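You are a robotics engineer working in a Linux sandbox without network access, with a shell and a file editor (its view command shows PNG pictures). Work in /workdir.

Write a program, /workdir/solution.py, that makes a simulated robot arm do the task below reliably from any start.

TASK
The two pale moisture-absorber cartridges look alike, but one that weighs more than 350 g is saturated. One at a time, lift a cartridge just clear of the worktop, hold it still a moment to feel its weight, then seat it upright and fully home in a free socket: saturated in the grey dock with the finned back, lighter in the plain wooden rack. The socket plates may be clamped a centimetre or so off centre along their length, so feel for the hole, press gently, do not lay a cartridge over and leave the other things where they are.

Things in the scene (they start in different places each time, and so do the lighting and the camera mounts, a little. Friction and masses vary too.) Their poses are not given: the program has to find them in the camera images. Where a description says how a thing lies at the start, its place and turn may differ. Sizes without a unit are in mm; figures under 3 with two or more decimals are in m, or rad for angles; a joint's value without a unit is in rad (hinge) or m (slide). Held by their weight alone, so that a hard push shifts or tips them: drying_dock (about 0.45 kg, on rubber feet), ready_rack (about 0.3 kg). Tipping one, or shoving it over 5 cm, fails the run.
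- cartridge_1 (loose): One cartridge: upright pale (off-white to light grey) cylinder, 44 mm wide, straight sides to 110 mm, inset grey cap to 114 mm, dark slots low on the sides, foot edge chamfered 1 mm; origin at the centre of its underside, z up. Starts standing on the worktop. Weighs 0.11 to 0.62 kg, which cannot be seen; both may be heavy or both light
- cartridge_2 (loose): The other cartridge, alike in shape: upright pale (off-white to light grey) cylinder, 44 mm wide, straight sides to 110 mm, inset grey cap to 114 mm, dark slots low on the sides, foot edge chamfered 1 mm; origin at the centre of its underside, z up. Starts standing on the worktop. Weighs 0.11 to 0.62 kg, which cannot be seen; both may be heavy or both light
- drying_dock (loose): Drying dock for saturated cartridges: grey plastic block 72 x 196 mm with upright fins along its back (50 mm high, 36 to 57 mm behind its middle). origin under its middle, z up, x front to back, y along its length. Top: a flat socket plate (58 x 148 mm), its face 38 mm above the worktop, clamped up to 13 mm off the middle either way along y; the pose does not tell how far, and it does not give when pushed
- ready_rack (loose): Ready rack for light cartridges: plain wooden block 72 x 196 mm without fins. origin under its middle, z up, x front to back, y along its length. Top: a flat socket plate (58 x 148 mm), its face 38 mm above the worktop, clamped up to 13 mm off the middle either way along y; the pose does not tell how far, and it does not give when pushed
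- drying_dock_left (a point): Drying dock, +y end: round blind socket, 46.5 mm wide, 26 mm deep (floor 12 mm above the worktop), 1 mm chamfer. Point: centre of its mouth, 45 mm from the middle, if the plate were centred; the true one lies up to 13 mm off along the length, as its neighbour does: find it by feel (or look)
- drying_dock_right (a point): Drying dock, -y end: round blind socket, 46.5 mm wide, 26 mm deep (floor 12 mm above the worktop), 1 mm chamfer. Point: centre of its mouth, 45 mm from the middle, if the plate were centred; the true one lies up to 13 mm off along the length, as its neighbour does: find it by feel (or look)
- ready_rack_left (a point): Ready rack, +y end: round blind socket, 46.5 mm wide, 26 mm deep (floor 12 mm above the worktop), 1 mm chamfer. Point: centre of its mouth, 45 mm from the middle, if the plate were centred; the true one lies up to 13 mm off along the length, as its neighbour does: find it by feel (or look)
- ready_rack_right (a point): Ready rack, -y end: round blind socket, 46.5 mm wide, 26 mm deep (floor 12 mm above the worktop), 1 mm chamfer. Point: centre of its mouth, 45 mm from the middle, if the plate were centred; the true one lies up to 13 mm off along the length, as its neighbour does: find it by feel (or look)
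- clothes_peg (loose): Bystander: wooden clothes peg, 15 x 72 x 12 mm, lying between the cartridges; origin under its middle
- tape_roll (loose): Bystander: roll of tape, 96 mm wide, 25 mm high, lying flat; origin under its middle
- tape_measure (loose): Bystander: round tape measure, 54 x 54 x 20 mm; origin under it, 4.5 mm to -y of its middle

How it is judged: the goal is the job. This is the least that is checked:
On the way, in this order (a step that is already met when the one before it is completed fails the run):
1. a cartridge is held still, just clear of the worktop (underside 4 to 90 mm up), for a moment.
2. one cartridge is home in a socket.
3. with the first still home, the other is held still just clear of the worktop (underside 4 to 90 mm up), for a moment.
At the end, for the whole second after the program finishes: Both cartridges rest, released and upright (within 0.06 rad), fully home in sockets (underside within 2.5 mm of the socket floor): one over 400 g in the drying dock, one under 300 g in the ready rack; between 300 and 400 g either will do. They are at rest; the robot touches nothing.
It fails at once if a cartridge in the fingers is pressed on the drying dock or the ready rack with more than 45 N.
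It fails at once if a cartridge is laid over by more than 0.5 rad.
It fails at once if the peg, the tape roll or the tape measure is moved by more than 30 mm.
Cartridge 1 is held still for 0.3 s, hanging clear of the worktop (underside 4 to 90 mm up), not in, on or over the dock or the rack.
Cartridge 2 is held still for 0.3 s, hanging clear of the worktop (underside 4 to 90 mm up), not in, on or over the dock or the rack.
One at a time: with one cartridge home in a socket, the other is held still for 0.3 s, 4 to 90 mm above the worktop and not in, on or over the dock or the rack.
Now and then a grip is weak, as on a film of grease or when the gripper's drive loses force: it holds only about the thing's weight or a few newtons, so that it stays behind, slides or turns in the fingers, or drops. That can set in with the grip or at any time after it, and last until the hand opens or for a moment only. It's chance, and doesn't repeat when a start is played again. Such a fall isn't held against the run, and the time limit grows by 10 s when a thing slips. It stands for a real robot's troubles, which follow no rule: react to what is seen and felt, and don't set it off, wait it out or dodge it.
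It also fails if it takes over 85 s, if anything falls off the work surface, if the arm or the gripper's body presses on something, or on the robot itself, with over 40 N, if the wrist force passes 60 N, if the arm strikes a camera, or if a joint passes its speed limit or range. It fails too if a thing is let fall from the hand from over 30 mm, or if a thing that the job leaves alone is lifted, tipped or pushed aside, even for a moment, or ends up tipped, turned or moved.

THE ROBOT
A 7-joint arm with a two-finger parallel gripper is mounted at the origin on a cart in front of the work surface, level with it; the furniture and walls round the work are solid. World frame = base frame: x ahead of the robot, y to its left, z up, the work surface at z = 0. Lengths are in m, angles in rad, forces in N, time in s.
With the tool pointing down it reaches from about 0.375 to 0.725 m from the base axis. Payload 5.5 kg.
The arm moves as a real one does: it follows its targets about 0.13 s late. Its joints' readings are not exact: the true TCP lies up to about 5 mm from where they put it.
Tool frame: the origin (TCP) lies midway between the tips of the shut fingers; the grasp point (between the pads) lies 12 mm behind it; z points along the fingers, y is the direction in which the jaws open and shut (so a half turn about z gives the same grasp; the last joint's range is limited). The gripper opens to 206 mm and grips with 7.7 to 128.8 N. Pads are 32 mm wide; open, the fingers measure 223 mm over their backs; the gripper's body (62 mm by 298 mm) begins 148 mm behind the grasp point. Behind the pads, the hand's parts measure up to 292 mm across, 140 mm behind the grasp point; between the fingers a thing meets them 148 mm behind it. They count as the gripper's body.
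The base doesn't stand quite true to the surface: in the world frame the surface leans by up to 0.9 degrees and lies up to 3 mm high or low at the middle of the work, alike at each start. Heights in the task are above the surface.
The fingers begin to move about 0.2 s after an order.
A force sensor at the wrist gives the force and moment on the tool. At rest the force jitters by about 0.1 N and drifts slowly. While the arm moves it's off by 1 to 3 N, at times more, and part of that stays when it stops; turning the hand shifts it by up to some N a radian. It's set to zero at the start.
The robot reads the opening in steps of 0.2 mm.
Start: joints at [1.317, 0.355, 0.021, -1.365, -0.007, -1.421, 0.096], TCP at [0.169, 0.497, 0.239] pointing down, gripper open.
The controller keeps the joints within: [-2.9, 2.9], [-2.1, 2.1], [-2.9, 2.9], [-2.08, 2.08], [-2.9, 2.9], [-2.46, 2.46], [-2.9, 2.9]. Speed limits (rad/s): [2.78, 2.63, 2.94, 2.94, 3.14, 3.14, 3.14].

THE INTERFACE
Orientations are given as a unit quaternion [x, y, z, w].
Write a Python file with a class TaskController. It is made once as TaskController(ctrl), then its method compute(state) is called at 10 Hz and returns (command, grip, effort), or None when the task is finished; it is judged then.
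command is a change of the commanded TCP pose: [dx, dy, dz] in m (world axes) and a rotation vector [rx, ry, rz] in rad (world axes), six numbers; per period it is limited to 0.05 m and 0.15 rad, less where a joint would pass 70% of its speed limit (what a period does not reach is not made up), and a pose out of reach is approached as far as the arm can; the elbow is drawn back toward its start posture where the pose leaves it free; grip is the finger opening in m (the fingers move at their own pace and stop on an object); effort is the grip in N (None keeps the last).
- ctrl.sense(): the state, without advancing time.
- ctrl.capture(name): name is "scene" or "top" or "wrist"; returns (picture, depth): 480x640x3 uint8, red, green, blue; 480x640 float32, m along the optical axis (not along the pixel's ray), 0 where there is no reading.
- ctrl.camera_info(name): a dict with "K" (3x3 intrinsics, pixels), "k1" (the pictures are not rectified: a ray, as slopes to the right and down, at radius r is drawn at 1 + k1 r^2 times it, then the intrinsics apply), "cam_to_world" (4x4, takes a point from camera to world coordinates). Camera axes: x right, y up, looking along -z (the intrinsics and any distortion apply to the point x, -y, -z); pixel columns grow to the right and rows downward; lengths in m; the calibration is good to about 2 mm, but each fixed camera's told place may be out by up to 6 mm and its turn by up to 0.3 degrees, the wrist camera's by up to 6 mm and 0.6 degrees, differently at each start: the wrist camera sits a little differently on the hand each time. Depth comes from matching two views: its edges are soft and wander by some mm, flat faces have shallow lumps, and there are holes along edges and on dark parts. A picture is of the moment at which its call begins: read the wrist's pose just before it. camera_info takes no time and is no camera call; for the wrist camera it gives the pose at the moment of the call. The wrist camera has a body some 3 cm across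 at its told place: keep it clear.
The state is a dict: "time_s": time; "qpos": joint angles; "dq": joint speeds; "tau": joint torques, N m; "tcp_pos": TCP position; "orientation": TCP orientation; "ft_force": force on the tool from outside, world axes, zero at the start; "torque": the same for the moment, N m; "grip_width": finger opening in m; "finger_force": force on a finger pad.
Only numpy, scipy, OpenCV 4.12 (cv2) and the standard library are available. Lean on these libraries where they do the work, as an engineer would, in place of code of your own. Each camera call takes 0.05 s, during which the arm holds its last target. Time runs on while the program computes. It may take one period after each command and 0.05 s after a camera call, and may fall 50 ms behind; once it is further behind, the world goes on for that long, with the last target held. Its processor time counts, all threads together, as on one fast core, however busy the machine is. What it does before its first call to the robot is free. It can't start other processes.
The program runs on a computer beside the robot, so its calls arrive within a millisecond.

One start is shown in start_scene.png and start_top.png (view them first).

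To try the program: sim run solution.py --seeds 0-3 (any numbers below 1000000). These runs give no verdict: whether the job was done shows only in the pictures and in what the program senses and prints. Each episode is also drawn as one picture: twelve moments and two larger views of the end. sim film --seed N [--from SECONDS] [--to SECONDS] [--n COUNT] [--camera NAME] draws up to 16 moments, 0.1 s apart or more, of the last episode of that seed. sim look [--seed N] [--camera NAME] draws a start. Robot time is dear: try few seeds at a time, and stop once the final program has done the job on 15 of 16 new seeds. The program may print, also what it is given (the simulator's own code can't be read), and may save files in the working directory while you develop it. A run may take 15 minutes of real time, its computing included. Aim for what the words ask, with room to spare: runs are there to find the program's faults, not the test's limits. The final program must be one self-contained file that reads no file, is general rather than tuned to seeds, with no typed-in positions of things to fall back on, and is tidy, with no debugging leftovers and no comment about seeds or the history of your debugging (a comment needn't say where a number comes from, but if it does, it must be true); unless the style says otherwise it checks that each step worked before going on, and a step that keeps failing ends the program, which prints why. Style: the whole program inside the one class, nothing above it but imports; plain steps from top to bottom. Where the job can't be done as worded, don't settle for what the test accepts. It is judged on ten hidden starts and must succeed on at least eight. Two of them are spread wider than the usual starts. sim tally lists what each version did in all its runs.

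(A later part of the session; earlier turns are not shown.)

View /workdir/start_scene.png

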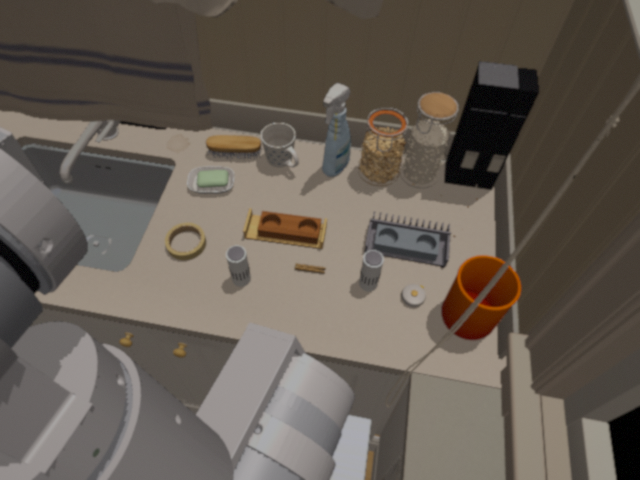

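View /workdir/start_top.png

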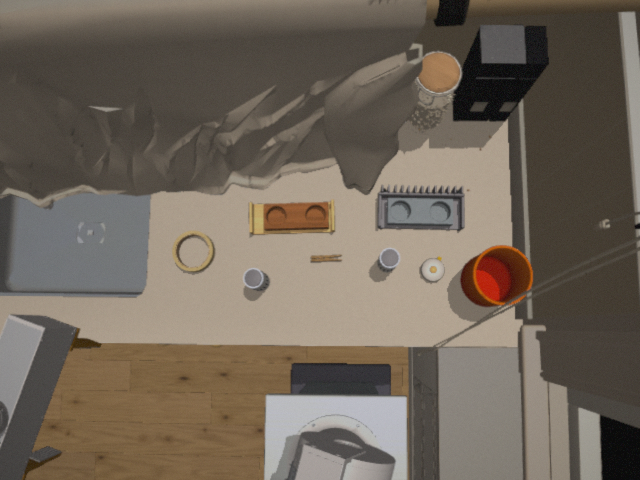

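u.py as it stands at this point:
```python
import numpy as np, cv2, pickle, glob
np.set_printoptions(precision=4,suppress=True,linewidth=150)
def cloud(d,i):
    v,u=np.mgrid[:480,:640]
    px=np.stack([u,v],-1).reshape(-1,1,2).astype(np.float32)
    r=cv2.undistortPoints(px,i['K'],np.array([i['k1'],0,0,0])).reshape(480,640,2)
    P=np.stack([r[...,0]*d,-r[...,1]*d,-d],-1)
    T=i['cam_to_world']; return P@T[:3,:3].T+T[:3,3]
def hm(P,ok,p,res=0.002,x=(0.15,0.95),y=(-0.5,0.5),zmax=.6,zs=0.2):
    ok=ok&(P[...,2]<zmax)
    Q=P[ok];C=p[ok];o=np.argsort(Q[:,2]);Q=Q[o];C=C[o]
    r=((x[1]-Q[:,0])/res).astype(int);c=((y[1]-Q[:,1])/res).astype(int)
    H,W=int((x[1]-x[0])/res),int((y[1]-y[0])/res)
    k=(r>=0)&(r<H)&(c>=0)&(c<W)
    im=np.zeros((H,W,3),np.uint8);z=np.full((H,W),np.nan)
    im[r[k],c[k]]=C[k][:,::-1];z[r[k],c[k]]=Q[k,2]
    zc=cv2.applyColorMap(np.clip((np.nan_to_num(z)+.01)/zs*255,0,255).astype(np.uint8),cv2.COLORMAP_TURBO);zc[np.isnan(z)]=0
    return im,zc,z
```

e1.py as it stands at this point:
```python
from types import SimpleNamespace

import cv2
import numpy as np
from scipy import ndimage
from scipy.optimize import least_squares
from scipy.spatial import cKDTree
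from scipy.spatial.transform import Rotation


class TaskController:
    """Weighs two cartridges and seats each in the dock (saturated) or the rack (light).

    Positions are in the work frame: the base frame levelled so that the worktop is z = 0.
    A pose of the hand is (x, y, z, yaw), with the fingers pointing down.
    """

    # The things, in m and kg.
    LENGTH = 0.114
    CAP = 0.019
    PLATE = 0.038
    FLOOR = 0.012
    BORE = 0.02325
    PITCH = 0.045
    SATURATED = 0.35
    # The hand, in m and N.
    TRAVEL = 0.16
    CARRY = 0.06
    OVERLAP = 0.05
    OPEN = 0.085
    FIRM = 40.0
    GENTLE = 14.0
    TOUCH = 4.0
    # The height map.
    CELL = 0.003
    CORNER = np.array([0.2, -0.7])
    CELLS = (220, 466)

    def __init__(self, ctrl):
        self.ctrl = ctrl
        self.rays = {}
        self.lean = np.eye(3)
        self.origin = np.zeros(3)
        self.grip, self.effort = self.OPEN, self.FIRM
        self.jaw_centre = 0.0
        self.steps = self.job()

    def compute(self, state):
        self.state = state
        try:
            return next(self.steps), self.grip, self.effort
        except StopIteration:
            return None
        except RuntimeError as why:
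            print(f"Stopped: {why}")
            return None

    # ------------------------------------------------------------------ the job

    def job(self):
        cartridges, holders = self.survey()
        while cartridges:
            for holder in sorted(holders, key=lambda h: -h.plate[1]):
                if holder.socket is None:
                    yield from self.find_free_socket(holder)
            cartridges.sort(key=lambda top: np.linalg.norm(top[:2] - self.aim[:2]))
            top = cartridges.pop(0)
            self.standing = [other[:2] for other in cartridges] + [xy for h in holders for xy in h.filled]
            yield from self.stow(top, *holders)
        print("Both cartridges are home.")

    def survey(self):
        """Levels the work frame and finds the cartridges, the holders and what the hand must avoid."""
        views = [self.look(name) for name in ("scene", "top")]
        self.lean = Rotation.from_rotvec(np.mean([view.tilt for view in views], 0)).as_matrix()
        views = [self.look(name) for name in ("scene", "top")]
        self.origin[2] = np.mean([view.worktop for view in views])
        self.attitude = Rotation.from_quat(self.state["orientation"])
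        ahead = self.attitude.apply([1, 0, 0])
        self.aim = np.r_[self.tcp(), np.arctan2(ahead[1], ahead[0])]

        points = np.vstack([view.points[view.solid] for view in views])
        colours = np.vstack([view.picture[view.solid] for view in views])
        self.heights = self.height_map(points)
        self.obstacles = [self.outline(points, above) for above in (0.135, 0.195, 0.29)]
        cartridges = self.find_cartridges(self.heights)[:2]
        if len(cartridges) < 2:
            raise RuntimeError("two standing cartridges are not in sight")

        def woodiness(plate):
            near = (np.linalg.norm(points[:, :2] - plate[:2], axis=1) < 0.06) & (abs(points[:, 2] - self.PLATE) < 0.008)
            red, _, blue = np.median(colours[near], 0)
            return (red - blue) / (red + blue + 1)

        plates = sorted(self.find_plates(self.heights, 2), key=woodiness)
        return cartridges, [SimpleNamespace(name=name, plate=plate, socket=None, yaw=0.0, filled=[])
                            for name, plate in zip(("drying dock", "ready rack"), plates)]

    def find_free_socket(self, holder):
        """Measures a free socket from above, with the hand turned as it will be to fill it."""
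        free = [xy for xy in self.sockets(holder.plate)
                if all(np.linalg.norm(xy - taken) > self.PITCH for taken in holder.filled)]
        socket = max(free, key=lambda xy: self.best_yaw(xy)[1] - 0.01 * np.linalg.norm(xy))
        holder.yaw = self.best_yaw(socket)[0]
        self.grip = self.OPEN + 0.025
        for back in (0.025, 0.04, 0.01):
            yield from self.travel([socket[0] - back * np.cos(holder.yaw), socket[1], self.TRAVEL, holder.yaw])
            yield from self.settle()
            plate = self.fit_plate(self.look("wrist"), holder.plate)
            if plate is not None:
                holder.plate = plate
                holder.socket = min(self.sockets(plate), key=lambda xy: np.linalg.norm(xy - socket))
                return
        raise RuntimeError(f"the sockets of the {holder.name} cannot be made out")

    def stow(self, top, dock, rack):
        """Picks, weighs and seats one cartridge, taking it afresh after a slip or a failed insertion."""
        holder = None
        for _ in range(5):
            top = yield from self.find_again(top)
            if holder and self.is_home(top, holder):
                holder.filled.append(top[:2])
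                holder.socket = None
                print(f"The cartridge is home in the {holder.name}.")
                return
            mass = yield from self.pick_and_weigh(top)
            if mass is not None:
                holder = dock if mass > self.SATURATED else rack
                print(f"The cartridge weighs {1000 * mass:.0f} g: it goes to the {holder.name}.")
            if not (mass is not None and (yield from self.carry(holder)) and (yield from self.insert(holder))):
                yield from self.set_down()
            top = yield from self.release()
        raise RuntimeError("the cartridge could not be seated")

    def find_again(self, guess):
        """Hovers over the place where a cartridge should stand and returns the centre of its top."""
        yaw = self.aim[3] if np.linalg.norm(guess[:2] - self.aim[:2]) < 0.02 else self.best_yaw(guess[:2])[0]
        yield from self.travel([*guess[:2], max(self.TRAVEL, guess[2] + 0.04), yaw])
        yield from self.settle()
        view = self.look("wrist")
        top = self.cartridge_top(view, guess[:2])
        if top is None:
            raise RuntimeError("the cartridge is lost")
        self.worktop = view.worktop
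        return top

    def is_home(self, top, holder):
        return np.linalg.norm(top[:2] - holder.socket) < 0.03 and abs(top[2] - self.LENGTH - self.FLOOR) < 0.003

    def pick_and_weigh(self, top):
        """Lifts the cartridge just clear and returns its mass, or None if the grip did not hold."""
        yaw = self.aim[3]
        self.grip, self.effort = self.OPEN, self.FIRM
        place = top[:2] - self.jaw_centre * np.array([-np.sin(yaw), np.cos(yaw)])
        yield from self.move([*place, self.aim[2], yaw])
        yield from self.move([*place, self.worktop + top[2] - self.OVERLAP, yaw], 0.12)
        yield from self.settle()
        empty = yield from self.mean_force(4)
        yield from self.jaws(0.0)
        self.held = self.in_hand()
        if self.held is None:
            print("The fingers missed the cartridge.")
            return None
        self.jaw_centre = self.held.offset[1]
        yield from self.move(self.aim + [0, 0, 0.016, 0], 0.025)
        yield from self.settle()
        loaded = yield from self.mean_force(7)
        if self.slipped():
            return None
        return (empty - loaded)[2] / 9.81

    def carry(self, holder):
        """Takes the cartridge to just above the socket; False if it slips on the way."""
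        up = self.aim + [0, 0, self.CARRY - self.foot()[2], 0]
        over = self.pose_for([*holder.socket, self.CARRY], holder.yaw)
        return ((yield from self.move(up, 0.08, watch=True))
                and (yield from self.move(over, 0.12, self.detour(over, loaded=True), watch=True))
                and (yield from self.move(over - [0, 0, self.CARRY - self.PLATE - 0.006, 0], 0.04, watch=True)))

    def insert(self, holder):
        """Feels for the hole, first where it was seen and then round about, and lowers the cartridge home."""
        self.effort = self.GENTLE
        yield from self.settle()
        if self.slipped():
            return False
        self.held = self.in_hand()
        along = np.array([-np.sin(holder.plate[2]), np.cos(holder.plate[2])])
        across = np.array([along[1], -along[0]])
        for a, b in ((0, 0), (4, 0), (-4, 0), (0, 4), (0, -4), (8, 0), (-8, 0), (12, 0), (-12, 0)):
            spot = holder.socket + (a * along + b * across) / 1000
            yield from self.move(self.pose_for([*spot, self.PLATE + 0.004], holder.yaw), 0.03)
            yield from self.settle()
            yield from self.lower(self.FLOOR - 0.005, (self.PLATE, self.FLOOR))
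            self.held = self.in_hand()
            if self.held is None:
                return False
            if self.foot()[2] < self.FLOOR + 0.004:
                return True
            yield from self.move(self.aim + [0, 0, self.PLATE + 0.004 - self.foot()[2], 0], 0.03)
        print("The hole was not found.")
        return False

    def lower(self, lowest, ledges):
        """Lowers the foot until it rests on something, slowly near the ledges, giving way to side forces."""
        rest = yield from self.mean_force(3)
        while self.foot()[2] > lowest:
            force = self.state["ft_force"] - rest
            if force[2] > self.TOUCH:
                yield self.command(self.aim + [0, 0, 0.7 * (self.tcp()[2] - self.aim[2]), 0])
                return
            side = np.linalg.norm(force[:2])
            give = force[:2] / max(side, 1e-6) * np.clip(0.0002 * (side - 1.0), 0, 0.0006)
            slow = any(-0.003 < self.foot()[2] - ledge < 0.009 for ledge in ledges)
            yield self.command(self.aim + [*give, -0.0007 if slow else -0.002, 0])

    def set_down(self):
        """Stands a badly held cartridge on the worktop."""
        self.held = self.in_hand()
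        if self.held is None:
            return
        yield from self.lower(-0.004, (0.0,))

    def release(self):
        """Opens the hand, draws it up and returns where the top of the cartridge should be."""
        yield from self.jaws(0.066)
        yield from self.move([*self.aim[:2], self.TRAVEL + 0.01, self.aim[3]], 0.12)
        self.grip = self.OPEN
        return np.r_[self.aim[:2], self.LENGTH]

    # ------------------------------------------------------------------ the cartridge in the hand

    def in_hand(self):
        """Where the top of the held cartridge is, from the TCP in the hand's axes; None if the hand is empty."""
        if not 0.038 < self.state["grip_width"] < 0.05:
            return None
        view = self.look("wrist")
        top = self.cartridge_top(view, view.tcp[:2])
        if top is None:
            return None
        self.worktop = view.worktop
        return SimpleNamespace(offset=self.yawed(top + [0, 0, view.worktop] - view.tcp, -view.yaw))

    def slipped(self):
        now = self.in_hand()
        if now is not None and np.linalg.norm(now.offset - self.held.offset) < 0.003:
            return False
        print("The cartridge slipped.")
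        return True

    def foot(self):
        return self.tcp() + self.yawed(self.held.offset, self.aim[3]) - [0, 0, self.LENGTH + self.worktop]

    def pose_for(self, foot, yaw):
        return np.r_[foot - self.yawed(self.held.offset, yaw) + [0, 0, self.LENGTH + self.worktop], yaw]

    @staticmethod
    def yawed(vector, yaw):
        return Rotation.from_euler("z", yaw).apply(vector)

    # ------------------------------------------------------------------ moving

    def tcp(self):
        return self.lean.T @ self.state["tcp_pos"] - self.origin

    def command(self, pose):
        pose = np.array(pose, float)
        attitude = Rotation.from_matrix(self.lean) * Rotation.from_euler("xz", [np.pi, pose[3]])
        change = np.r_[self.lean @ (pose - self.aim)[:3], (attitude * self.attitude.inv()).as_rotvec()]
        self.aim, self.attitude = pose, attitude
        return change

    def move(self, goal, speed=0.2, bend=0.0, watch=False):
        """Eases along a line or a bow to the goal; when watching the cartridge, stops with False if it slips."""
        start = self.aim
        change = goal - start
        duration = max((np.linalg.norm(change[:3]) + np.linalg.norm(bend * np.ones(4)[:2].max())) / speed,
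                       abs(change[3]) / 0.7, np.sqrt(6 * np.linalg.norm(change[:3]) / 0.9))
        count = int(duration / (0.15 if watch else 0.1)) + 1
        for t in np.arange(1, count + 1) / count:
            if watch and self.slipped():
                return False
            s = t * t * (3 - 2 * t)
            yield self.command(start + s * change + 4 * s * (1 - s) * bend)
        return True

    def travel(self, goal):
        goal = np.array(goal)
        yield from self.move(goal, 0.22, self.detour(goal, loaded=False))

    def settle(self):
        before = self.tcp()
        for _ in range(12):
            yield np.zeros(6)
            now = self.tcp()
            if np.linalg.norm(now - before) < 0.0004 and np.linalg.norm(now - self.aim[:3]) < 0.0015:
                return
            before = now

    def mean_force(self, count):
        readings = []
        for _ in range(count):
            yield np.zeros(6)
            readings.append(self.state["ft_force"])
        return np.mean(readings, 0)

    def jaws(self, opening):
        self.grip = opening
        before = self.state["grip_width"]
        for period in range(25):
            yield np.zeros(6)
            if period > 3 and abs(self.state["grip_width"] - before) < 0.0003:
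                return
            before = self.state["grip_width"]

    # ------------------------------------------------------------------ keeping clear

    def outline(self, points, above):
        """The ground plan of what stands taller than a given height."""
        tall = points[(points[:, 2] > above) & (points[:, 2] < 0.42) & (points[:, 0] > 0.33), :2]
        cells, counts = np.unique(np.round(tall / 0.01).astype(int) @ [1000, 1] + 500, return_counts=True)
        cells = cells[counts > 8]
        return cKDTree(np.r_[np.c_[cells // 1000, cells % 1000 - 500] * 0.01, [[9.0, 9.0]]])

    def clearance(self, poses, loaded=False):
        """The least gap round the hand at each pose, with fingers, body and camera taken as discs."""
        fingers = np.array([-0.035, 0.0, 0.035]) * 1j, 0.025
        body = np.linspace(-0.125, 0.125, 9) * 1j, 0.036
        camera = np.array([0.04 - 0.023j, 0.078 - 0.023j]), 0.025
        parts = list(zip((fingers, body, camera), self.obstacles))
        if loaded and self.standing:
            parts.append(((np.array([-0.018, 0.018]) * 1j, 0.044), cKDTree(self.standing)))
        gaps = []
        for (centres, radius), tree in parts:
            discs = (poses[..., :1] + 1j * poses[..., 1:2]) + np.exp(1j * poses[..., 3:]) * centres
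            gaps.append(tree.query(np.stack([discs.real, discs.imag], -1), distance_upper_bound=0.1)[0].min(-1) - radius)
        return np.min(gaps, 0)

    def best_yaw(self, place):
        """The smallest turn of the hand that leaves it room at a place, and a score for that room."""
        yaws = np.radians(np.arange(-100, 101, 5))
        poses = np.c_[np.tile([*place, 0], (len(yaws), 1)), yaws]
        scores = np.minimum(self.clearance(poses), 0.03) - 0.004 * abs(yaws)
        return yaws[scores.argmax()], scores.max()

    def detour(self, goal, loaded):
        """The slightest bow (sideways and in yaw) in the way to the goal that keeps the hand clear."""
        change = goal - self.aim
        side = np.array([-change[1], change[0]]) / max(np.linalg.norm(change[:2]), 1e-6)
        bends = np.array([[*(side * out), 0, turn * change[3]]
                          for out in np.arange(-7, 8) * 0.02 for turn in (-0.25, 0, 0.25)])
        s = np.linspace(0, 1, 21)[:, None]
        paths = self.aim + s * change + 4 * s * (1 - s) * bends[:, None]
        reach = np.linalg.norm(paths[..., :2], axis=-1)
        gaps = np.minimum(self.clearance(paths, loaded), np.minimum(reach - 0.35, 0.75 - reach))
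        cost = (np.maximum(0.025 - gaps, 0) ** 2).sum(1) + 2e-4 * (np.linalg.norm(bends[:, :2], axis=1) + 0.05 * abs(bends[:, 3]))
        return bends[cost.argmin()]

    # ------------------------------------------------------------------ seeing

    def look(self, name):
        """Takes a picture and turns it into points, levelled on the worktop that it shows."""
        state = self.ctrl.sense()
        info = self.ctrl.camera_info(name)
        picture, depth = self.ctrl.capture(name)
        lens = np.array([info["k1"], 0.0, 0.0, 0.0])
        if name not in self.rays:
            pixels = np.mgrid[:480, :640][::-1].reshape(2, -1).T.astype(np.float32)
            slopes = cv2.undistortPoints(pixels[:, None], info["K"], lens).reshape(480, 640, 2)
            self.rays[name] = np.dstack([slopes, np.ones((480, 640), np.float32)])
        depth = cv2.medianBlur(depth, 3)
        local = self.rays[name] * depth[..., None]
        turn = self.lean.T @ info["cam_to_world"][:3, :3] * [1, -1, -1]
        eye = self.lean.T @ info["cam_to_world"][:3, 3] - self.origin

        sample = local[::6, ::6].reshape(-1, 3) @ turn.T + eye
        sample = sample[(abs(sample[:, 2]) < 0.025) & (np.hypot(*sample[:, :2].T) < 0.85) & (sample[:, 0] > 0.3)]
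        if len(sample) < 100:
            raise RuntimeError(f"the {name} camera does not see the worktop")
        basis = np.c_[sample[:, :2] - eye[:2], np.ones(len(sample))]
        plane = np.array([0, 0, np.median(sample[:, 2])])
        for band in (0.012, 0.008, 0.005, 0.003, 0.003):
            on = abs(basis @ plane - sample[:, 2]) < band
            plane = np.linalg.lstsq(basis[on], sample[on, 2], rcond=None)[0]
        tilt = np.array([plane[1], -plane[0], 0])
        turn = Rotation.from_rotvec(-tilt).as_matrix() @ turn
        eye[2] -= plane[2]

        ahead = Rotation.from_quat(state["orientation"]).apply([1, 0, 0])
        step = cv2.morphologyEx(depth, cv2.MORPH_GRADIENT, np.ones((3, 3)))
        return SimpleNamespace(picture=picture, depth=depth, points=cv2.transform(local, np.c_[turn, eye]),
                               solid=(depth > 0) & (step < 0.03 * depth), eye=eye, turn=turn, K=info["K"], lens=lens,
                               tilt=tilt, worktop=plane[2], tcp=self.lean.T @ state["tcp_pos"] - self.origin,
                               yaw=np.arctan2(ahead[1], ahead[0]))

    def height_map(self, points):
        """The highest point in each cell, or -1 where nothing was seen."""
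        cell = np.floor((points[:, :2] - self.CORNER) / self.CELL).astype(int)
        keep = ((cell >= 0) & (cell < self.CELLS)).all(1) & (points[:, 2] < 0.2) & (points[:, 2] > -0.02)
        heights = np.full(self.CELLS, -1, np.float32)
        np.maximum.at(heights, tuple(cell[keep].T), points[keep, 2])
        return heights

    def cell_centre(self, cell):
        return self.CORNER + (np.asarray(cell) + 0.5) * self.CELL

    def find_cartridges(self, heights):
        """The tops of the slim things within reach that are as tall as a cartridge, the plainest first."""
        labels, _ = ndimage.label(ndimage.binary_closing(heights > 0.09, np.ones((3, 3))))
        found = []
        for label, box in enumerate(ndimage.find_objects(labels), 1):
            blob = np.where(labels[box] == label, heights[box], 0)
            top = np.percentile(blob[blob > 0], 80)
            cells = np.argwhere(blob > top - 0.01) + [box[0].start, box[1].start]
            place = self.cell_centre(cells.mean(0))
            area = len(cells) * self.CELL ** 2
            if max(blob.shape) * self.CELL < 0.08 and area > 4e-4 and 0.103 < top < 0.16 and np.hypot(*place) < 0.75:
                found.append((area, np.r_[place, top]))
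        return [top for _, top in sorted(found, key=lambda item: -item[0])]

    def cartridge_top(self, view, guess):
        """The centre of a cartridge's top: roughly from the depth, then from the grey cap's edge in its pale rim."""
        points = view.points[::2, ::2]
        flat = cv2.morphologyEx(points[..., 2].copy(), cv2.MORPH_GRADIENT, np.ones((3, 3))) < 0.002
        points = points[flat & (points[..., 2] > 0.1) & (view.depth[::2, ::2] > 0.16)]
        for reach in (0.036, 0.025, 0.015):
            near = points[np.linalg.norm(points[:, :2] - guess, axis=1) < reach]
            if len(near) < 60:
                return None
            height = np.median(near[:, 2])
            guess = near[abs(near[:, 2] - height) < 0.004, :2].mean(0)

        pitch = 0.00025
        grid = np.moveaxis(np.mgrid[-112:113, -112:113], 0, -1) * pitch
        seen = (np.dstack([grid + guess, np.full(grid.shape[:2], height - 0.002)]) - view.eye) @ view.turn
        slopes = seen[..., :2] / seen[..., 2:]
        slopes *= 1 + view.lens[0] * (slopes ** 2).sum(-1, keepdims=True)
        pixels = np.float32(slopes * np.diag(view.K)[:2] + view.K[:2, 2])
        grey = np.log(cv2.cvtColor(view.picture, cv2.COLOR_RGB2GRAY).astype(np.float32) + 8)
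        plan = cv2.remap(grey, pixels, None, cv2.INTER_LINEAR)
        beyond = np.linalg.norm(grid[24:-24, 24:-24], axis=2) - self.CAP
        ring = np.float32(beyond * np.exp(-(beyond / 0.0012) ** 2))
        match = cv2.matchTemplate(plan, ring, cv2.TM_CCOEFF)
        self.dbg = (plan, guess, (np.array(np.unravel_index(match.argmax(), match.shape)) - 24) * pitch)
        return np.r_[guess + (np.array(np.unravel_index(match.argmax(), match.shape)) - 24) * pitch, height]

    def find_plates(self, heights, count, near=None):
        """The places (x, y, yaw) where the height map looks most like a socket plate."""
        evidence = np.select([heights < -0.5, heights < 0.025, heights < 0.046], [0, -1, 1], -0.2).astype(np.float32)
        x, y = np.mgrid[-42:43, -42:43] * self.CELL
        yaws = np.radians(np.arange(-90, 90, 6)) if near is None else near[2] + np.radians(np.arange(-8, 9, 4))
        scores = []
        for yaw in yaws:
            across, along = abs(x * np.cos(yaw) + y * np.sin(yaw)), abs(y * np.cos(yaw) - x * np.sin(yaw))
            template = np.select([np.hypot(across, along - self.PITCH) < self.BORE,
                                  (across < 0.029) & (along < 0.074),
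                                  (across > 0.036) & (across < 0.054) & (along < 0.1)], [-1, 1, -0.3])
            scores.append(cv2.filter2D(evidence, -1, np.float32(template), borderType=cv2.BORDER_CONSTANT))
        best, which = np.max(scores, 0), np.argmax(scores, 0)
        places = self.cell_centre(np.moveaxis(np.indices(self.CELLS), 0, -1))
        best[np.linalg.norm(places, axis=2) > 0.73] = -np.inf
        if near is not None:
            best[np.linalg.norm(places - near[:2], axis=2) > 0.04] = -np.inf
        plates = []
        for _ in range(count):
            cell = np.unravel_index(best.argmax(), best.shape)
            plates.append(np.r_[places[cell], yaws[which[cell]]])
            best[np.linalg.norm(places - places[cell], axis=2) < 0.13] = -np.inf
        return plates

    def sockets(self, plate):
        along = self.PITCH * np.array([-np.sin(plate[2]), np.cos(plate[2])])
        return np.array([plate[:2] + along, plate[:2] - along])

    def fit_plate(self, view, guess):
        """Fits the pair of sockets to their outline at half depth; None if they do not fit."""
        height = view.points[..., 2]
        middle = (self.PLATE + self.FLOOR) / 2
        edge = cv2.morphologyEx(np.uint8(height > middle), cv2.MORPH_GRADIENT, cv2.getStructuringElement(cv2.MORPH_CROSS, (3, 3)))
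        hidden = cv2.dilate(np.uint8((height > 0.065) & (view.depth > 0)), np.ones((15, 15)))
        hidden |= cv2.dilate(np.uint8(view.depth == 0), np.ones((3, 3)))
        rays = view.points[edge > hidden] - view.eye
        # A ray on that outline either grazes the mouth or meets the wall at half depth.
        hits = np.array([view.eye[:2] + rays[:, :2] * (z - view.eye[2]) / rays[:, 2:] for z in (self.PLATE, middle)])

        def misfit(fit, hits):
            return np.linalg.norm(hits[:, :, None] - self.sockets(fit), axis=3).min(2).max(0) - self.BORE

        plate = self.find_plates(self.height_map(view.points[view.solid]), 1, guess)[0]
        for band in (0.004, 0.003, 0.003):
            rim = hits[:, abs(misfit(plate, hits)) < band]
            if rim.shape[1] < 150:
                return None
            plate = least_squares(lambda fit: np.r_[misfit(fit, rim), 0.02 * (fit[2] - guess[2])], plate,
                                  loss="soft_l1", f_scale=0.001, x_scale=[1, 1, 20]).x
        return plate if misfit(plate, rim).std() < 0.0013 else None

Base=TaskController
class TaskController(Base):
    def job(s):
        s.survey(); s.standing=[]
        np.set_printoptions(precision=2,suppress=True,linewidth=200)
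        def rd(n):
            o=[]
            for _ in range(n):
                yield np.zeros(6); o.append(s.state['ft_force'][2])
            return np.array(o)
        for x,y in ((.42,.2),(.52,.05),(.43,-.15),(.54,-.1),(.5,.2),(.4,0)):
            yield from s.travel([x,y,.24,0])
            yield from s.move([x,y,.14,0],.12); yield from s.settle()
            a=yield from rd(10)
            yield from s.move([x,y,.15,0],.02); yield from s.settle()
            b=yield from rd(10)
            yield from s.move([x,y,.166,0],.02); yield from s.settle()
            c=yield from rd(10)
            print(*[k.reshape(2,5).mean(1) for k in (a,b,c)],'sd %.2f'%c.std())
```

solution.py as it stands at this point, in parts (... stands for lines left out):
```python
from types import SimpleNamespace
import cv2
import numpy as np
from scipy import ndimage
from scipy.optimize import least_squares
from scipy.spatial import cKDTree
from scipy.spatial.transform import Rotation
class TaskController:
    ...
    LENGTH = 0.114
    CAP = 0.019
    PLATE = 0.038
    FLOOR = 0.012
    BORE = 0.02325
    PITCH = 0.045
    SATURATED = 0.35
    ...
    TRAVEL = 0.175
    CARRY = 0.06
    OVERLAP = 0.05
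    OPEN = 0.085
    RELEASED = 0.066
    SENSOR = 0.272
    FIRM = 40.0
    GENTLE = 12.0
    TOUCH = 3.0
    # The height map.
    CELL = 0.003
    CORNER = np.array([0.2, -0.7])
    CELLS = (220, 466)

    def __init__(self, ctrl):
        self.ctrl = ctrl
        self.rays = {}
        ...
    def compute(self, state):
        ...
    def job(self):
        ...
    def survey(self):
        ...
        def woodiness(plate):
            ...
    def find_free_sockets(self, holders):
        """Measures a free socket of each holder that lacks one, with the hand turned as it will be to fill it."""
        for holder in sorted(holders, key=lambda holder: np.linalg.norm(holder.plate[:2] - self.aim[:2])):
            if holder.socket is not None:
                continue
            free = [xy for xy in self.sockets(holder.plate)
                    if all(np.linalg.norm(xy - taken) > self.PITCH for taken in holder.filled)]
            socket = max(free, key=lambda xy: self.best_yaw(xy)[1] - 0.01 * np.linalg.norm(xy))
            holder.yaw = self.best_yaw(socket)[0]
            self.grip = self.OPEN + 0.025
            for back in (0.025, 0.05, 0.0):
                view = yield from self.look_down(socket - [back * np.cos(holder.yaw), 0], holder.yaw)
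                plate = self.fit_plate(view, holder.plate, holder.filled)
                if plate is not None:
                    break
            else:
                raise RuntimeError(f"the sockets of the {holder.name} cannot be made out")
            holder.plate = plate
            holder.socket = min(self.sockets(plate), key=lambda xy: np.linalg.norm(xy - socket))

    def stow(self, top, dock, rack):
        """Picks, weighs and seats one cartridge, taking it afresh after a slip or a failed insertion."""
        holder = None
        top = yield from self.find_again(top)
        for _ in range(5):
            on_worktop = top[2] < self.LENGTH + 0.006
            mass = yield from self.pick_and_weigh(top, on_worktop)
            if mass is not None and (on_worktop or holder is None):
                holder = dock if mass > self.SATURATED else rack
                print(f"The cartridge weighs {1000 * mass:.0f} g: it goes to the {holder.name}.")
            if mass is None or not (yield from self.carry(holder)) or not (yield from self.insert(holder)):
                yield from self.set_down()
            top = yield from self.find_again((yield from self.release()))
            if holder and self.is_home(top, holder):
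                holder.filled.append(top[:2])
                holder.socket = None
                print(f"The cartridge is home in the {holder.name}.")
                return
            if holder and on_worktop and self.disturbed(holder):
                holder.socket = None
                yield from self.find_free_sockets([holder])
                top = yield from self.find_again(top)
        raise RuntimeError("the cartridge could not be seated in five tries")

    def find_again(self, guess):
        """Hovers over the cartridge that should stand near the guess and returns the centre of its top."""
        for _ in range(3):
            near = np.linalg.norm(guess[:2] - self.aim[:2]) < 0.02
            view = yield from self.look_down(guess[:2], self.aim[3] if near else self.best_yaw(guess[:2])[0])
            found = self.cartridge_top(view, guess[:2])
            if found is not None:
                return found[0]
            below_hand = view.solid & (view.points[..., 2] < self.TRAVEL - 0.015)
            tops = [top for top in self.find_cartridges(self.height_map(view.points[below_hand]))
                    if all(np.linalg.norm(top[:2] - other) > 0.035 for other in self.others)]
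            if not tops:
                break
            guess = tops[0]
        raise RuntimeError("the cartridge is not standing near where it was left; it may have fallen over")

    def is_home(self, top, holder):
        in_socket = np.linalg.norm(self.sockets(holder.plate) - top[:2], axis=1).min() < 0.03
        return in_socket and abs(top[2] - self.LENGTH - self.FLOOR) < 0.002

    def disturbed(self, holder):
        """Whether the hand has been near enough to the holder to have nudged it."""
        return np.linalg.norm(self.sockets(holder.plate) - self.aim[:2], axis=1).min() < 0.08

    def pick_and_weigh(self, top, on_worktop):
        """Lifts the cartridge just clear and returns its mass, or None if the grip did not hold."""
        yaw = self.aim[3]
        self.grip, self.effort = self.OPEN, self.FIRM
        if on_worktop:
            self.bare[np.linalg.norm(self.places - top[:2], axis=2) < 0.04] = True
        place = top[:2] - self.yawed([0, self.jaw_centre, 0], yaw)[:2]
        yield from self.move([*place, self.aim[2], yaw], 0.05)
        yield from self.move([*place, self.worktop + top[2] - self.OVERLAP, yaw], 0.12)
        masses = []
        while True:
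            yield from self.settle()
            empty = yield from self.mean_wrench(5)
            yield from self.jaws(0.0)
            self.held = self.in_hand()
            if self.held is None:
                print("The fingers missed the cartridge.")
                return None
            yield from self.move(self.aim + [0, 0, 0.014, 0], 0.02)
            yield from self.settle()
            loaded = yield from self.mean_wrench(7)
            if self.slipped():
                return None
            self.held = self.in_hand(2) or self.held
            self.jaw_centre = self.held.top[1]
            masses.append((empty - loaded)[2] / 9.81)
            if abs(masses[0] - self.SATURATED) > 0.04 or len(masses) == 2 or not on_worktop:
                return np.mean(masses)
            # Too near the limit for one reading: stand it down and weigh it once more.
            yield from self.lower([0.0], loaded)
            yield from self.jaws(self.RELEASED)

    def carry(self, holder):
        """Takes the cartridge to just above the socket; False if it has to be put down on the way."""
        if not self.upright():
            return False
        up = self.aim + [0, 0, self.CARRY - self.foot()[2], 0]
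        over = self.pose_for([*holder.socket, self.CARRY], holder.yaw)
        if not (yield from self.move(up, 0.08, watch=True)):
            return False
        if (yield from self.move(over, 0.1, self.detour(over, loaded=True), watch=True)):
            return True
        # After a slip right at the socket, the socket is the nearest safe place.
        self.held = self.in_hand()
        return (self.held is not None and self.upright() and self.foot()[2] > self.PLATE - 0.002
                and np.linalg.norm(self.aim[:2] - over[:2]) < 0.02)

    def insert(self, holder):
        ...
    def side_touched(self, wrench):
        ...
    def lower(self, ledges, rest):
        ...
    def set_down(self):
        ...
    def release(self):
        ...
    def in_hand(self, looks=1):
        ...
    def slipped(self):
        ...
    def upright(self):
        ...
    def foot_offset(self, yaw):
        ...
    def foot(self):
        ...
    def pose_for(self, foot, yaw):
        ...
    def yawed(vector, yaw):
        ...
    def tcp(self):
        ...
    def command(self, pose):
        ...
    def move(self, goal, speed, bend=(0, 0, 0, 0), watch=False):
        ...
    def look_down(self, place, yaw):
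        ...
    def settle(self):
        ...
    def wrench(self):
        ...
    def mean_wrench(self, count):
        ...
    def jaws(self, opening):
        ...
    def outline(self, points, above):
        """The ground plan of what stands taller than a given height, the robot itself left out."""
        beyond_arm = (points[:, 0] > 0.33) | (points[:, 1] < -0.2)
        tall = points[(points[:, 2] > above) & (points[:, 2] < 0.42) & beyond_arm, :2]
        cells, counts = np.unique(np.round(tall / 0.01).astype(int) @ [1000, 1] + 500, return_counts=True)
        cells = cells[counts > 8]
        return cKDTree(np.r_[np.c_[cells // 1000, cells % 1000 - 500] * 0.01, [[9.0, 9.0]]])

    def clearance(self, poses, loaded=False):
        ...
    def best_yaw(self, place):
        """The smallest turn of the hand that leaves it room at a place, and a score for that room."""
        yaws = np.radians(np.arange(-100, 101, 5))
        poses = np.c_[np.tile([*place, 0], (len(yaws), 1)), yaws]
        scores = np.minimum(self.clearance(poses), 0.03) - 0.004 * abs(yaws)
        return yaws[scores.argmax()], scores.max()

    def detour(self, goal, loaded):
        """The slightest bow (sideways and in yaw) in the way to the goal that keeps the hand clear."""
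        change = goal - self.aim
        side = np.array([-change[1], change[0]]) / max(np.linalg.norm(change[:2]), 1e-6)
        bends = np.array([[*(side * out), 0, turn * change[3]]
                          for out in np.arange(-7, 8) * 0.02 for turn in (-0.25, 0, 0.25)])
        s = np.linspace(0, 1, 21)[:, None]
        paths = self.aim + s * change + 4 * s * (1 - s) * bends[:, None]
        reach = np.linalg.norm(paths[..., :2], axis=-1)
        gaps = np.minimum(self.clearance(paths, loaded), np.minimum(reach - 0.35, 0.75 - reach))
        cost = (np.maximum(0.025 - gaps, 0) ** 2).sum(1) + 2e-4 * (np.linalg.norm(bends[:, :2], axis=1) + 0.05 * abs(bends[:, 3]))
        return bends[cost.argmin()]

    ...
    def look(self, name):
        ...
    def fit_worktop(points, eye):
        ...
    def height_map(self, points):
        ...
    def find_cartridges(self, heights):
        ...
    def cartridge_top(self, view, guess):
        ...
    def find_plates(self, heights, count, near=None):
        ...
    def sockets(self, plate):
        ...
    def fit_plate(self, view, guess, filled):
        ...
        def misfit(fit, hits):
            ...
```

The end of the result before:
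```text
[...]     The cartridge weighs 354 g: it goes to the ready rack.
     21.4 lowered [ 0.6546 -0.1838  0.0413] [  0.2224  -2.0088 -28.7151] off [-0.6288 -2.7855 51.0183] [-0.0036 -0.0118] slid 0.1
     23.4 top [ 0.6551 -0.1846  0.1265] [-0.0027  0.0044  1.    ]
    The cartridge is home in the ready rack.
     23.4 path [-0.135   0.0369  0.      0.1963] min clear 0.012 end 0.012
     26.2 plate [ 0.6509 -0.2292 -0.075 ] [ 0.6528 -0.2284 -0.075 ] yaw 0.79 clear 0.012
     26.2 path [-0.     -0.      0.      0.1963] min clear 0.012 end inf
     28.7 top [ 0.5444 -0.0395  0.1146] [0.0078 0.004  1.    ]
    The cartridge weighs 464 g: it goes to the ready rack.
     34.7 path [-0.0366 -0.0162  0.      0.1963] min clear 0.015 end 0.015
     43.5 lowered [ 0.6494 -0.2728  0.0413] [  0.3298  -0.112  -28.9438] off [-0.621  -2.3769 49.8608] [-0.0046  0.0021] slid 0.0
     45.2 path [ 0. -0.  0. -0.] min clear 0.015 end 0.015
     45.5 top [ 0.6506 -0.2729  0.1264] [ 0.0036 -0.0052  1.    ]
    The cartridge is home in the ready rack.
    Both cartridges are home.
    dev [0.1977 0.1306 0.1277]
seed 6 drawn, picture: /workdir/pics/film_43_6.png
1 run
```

```bash
cd /workdir; python3 - <<'E'
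from u import *
o=pickle.load(open('d/p_17992134836.pkl','rb'));log,sh,db=pickle.load(open('d/r_3135646.pkl','rb'))
P=np.vstack([cloud(o[n][1],o[n][2])[(o[n][1]>0)&(cv2.morphologyEx(o[n][1],cv2.MORPH_GRADIENT,np.ones((3,3)))<.03)] for n in('scene','top')])
P=P[(P[:,0]>.33)&(P[:,2]>.15)&(P[:,2]<.45)]
from scipy.spatial.transform import Rotation as R
for st,*_ in log[::6]:
    L=(P-st['tcp_pos'])@R.from_quat(st['orientation']).as_matrix()
    d=np.linalg.norm(np.maximum(abs(L-[0,0,-.2])-[.031,.149,.05],0),axis=1);k=np.argsort(d)[10]
    c=np.sort(np.linalg.norm(L-[.078,.023,-.258],axis=1))[10]-.015
    if min(d[k],c)<.035: print(round(st['time_s'],1),d[k].round(3),P[k],c.round(3))
E
```

View /workdir/pics/film_42_1.png

```text
23.9 0.035 [ 0.6299 -0.4101  0.3328] 0.132
24.6 0.022 [ 0.6923 -0.412   0.3893] 0.149
25.1 0.005 [ 0.7365 -0.4124  0.3983] 0.135
25.8 0.002 [ 0.7349 -0.4118  0.4176] 0.132
26.4 0.018 [ 0.7261 -0.4126  0.4178] 0.135
48.6 0.007 [ 0.7386 -0.4112  0.2683] 0.098
49.2 0.0 [ 0.7834 -0.3701  0.3086] 0.083
49.9 0.0 [ 0.7842 -0.3644  0.303 ] 0.081
50.5 0.0 [ 0.784  -0.365   0.2946] 0.081
51.1 0.0 [ 0.7864 -0.3649  0.2891] 0.079
51.8 0.0 [ 0.7857 -0.3681  0.2907] 0.077
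52.4 0.0 [ 0.7851 -0.3657  0.3051] 0.076
53.0 0.0 [ 0.7863 -0.3661  0.285 ] 0.076
53.9 0.0 [ 0.7869 -0.3663  0.3099] 0.075
54.8 0.0 [ 0.7867 -0.3633  0.2614] 0.072
55.7 0.0 [ 0.7536 -0.4154  0.2988] 0.066
56.5 0.0 [ 0.7859 -0.3635  0.2397] 0.065
57.0 0.0 [ 0.783 -0.375  0.292] 0.065
57.6 0.0 [ 0.755  -0.415   0.3002] 0.102
58.2 0.0 [ 0.7537 -0.4147  0.4187] 0.12
```

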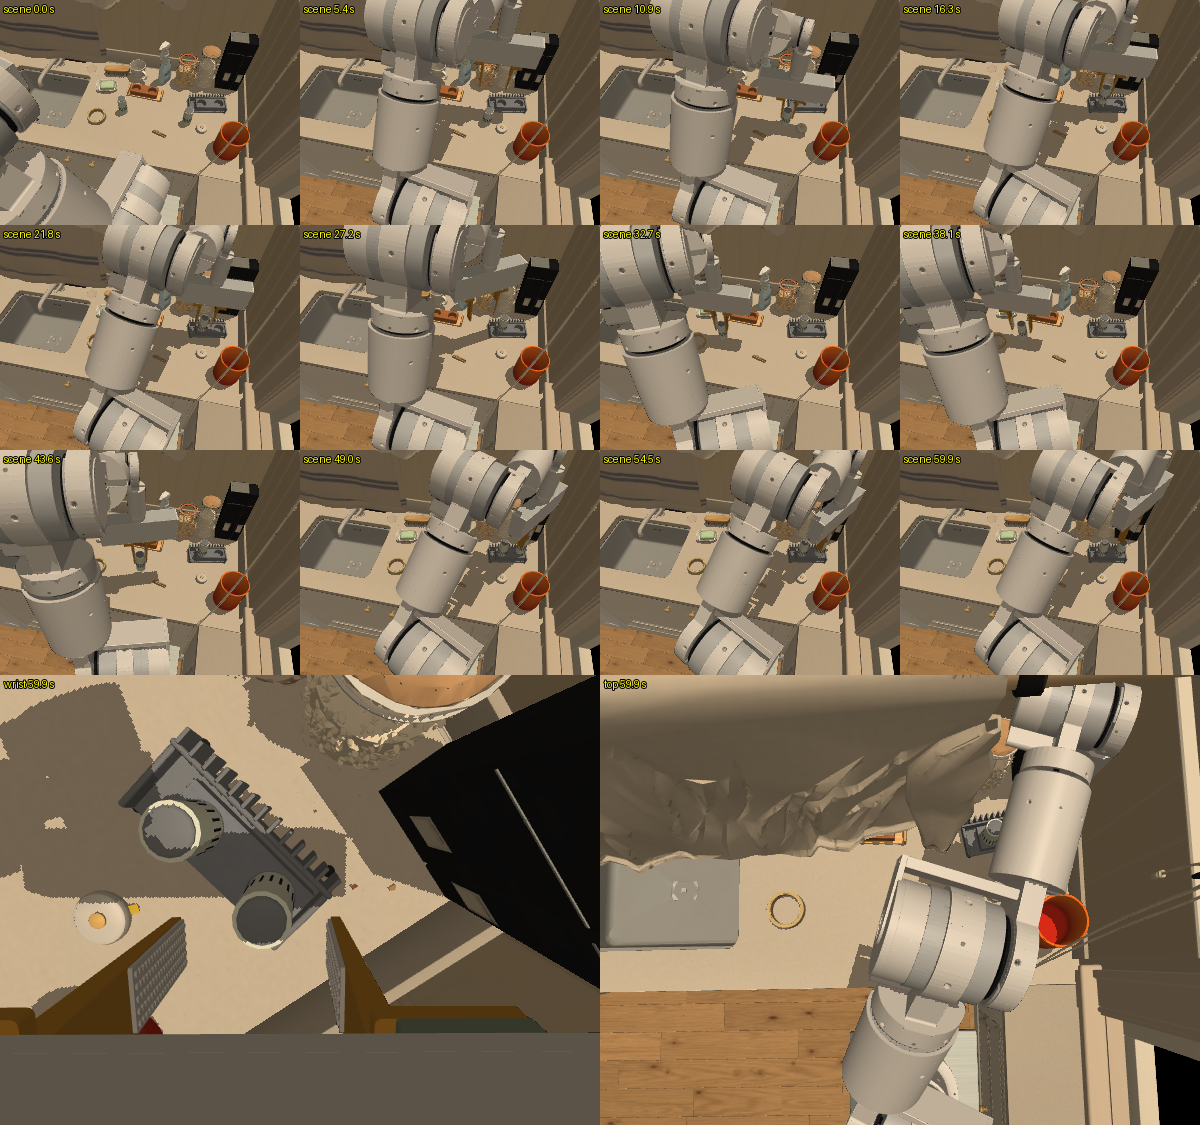

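```bash
cd /workdir; python3 - <<'E'
s=open('solution.py').read()
a=s.index("        cells, counts = np.unique");b=s.index("    def detour")
s=s[:a]+'''        _, cell, counts = np.unique(np.round(tall / 0.01) @ [1000, 1], return_inverse=True, return_counts=True)
        centres = np.c_[np.bincount(cell, tall[:, 0]), np.bincount(cell, tall[:, 1])] / counts[:, None]
        return cKDTree(centres[counts > 8])

    def clearance(self, poses, loaded=False):
        """The least gap round the hand at each pose, its parts taken as discs (centres as x + iy in its axes)."""
        above_fingertips, above_body, above_camera = self.obstacles
        parts = [(np.array([-0.035j, 0, 0.035j]), 0.025, above_fingertips),
                 (np.linspace(-0.118j, 0.118j, 11), 0.032, above_body),
                 (np.add.outer([-0.023, 0.023], [-0.141j, 0.141j]).ravel(), 0.011, above_body),
                 (np.array([0.04 - 0.023j, 0.078 - 0.023j]), 0.025, above_camera)]
        if loaded:
            parts.append((np.array([-0.018j, 0.018j]), 0.044, cKDTree(self.others)))
        gaps = []
        for centres, radius, tree in parts:
            discs = poses[..., :1] + 1j * poses[..., 1:2] + np.exp(1j * poses[..., 3:]) * centres
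            distances, _ = tree.query(np.stack([discs.real, discs.imag], -1), distance_upper_bound=0.1)
            gaps.append(distances.min(-1) - radius)
        return np.min(gaps, 0)

    def best_yaw(self, place, loaded=False):
        """The smallest turn of the hand that leaves it room at a place, and a score for that room."""
        yaws = np.radians(np.arange(-100, 101, 2))
        poses = np.c_[np.tile([*place, 0], (len(yaws), 1)), yaws]
        scores = np.minimum(self.clearance(poses, loaded), 0.03) - 0.004 * abs(yaws)
        return yaws[scores.argmax()], scores.max()

    def roomy_place(self, place, yaw):
        """The nearest place, at most a few centimetres off, where the hand has ample room."""
        shifts = np.mgrid[-3:4, -3:4].reshape(2, -1).T * 0.01
        poses = np.c_[place + shifts, np.tile([0, yaw], (len(shifts), 1))]
        scores = np.minimum(self.clearance(poses), 0.03) - 0.1 * np.linalg.norm(shifts, axis=1)
        return poses[scores.argmax(), :2]

'''+s[b:]
s=s.replace("view = yield from self.look_down(socket - [back * np.cos(holder.yaw), 0], holder.yaw)","place = self.roomy_place(socket - [back * np.cos(holder.yaw), 0], holder.yaw)\n                view = yield from self.look_down(place, holder.yaw)")
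s=s.replace("            view = yield from self.look_down(guess[:2], self.aim[3] if near else self.best_yaw(guess[:2])[0])","            yaw = self.aim[3] if near else self.best_yaw(guess[:2], loaded=True)[0]\n            view = yield from self.look_down(guess[:2], yaw)")
s=s.replace("        cost = (np.maximum(0.025 - gaps, 0) ** 2).sum(1) + 2e-4 * (np.linalg.norm(bends[:, :2], axis=1) + 0.05 * abs(bends[:, 3]))\n        return bends[cost.argmin()]",
"        cramped = (np.maximum(0.025 - gaps, 0) ** 2).sum(1)\n        roundabout = np.linalg.norm(bends[:, :2], axis=1) + 0.05 * abs(bends[:, 3])\n        return bends[(cramped + 0.002 * roundabout).argmin()]")
s=s.replace('''                return False
            yield self.command(start + s''','''                return False
            if np.linalg.norm(self.state["ft_force"][:2]) > self.BUMP:
                raise RuntimeError("the hand has run into something")
            yield self.command(start + s''').replace("    TOUCH = 3.0\n","    TOUCH = 3.0\n    BUMP = 20.0\n")
s=s.replace("if holder and on_worktop and self.disturbed(holder):","if holder and self.on_worktop(top) and self.disturbed(holder):")
s=s.replace("            on_worktop = top[2] < self.LENGTH + 0.006\n            mass = yield from self.pick_and_weigh(top, on_worktop)\n            if mass is not None and (on_worktop or","            mass = yield from self.pick_and_weigh(top)\n            if mass is not None and (self.on_worktop(top) or")
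s=s.replace("def pick_and_weigh(self, top, on_worktop):","def pick_and_weigh(self, top):").replace("        if on_worktop:","        if self.on_worktop(top):").replace("or not on_worktop:","or not self.on_worktop(top):")
s=s.replace("    def is_home(","    def on_worktop(self, top):\n        return top[2] < self.LENGTH + 0.006\n\n    def is_home(").replace("axis=1).min() < 0.08","axis=1).min() < 0.1")
open('solution.py','w').write(s)
E
cat > t2.py <<'E'
from u import *
import time
from solution import TaskController as T
class C:
    def sense(s): return s.o['st']
    def camera_info(s,n): return s.o[n][2]
    def capture(s,n): return s.o[n][:2]
c=C();rows=[]
for f in sorted(glob.glob('d/p_*')):
    c.o=pickle.load(open(f,'rb'));t=T(c);t.state=c.o['st'];ca,ho=t.survey();t.others=[[9,9]]
    im=np.zeros((240,400,3),np.uint8);px=lambda p:(int((.6-p[1])/.003),int((.92-p[0])/.003))
    for tr,col in zip(t.obstacles,((90,90,90),(0,255,255),(0,0,255))):
        for p in tr.data: cv2.circle(im,px(p),1,col,-1)
    out=[]
    for p,col in [(p[:2],(255,255,255)) for p in ca]+[(p,k) for h,k in zip(ho,((255,150,0),(0,140,255))) for p in t.sockets(h.plate)]:
        cv2.circle(im,px(p),7,col);y,sc=t.best_yaw(p);out.append('%4d/%2d'%(np.degrees(y),1e3*min(.099,t.clearance(np.r_[p,0,y]))))
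    print(f[4:11],*out);rows.append(im)
rows.append(rows[0]*0)
cv2.imwrite('m.png',np.vstack([np.hstack(rows[i:i+4]) for i in range(0,20,4)]))
E
python3 t2.py
```

View /workdir/m.png

```text
1799213    0/99    0/99    0/99    0/99    0/99    0/99
1799213    0/99    0/99    2/31    0/99    0/99    0/99
1799213    0/99    0/99    0/54   50/ 0  -26/32    0/39
2845835    0/99    0/99    0/44   72/32    0/99    0/99
2875003    0/99    0/99    0/85   42/20    0/99    0/99
2876693    0/99    0/99    0/65    0/69    0/55    0/61
2889634    0/99    0/99    8/30    0/51    0/99    0/41
2899291    8/31    0/99    0/78   52/29    0/34    0/43
2900556    0/99    0/99    0/99   46/30    0/37    0/99
2911013    0/99    0/99    0/55    0/99    0/46    0/79
2936953    0/75    0/99   12/31    0/99    0/79   50/22
2946324    0/99    0/99    0/99   40/30  -26/33    0/37
2950815    0/99    0/99    0/58    0/77    0/53    0/99
2978319    0/56    0/99    0/70    0/99    0/70   44/16
3026506    0/99    0/99    0/54    0/63    0/99  -42/32
3108617   24/30    0/99    0/63    0/99    0/99    0/83
3139036    0/41    0/99    0/45    0/59    0/39    0/58
3148990    0/99    0/99    0/73   58/30    0/49    0/40
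3157699    0/99    0/55    4/32    0/81    0/48    0/74
```

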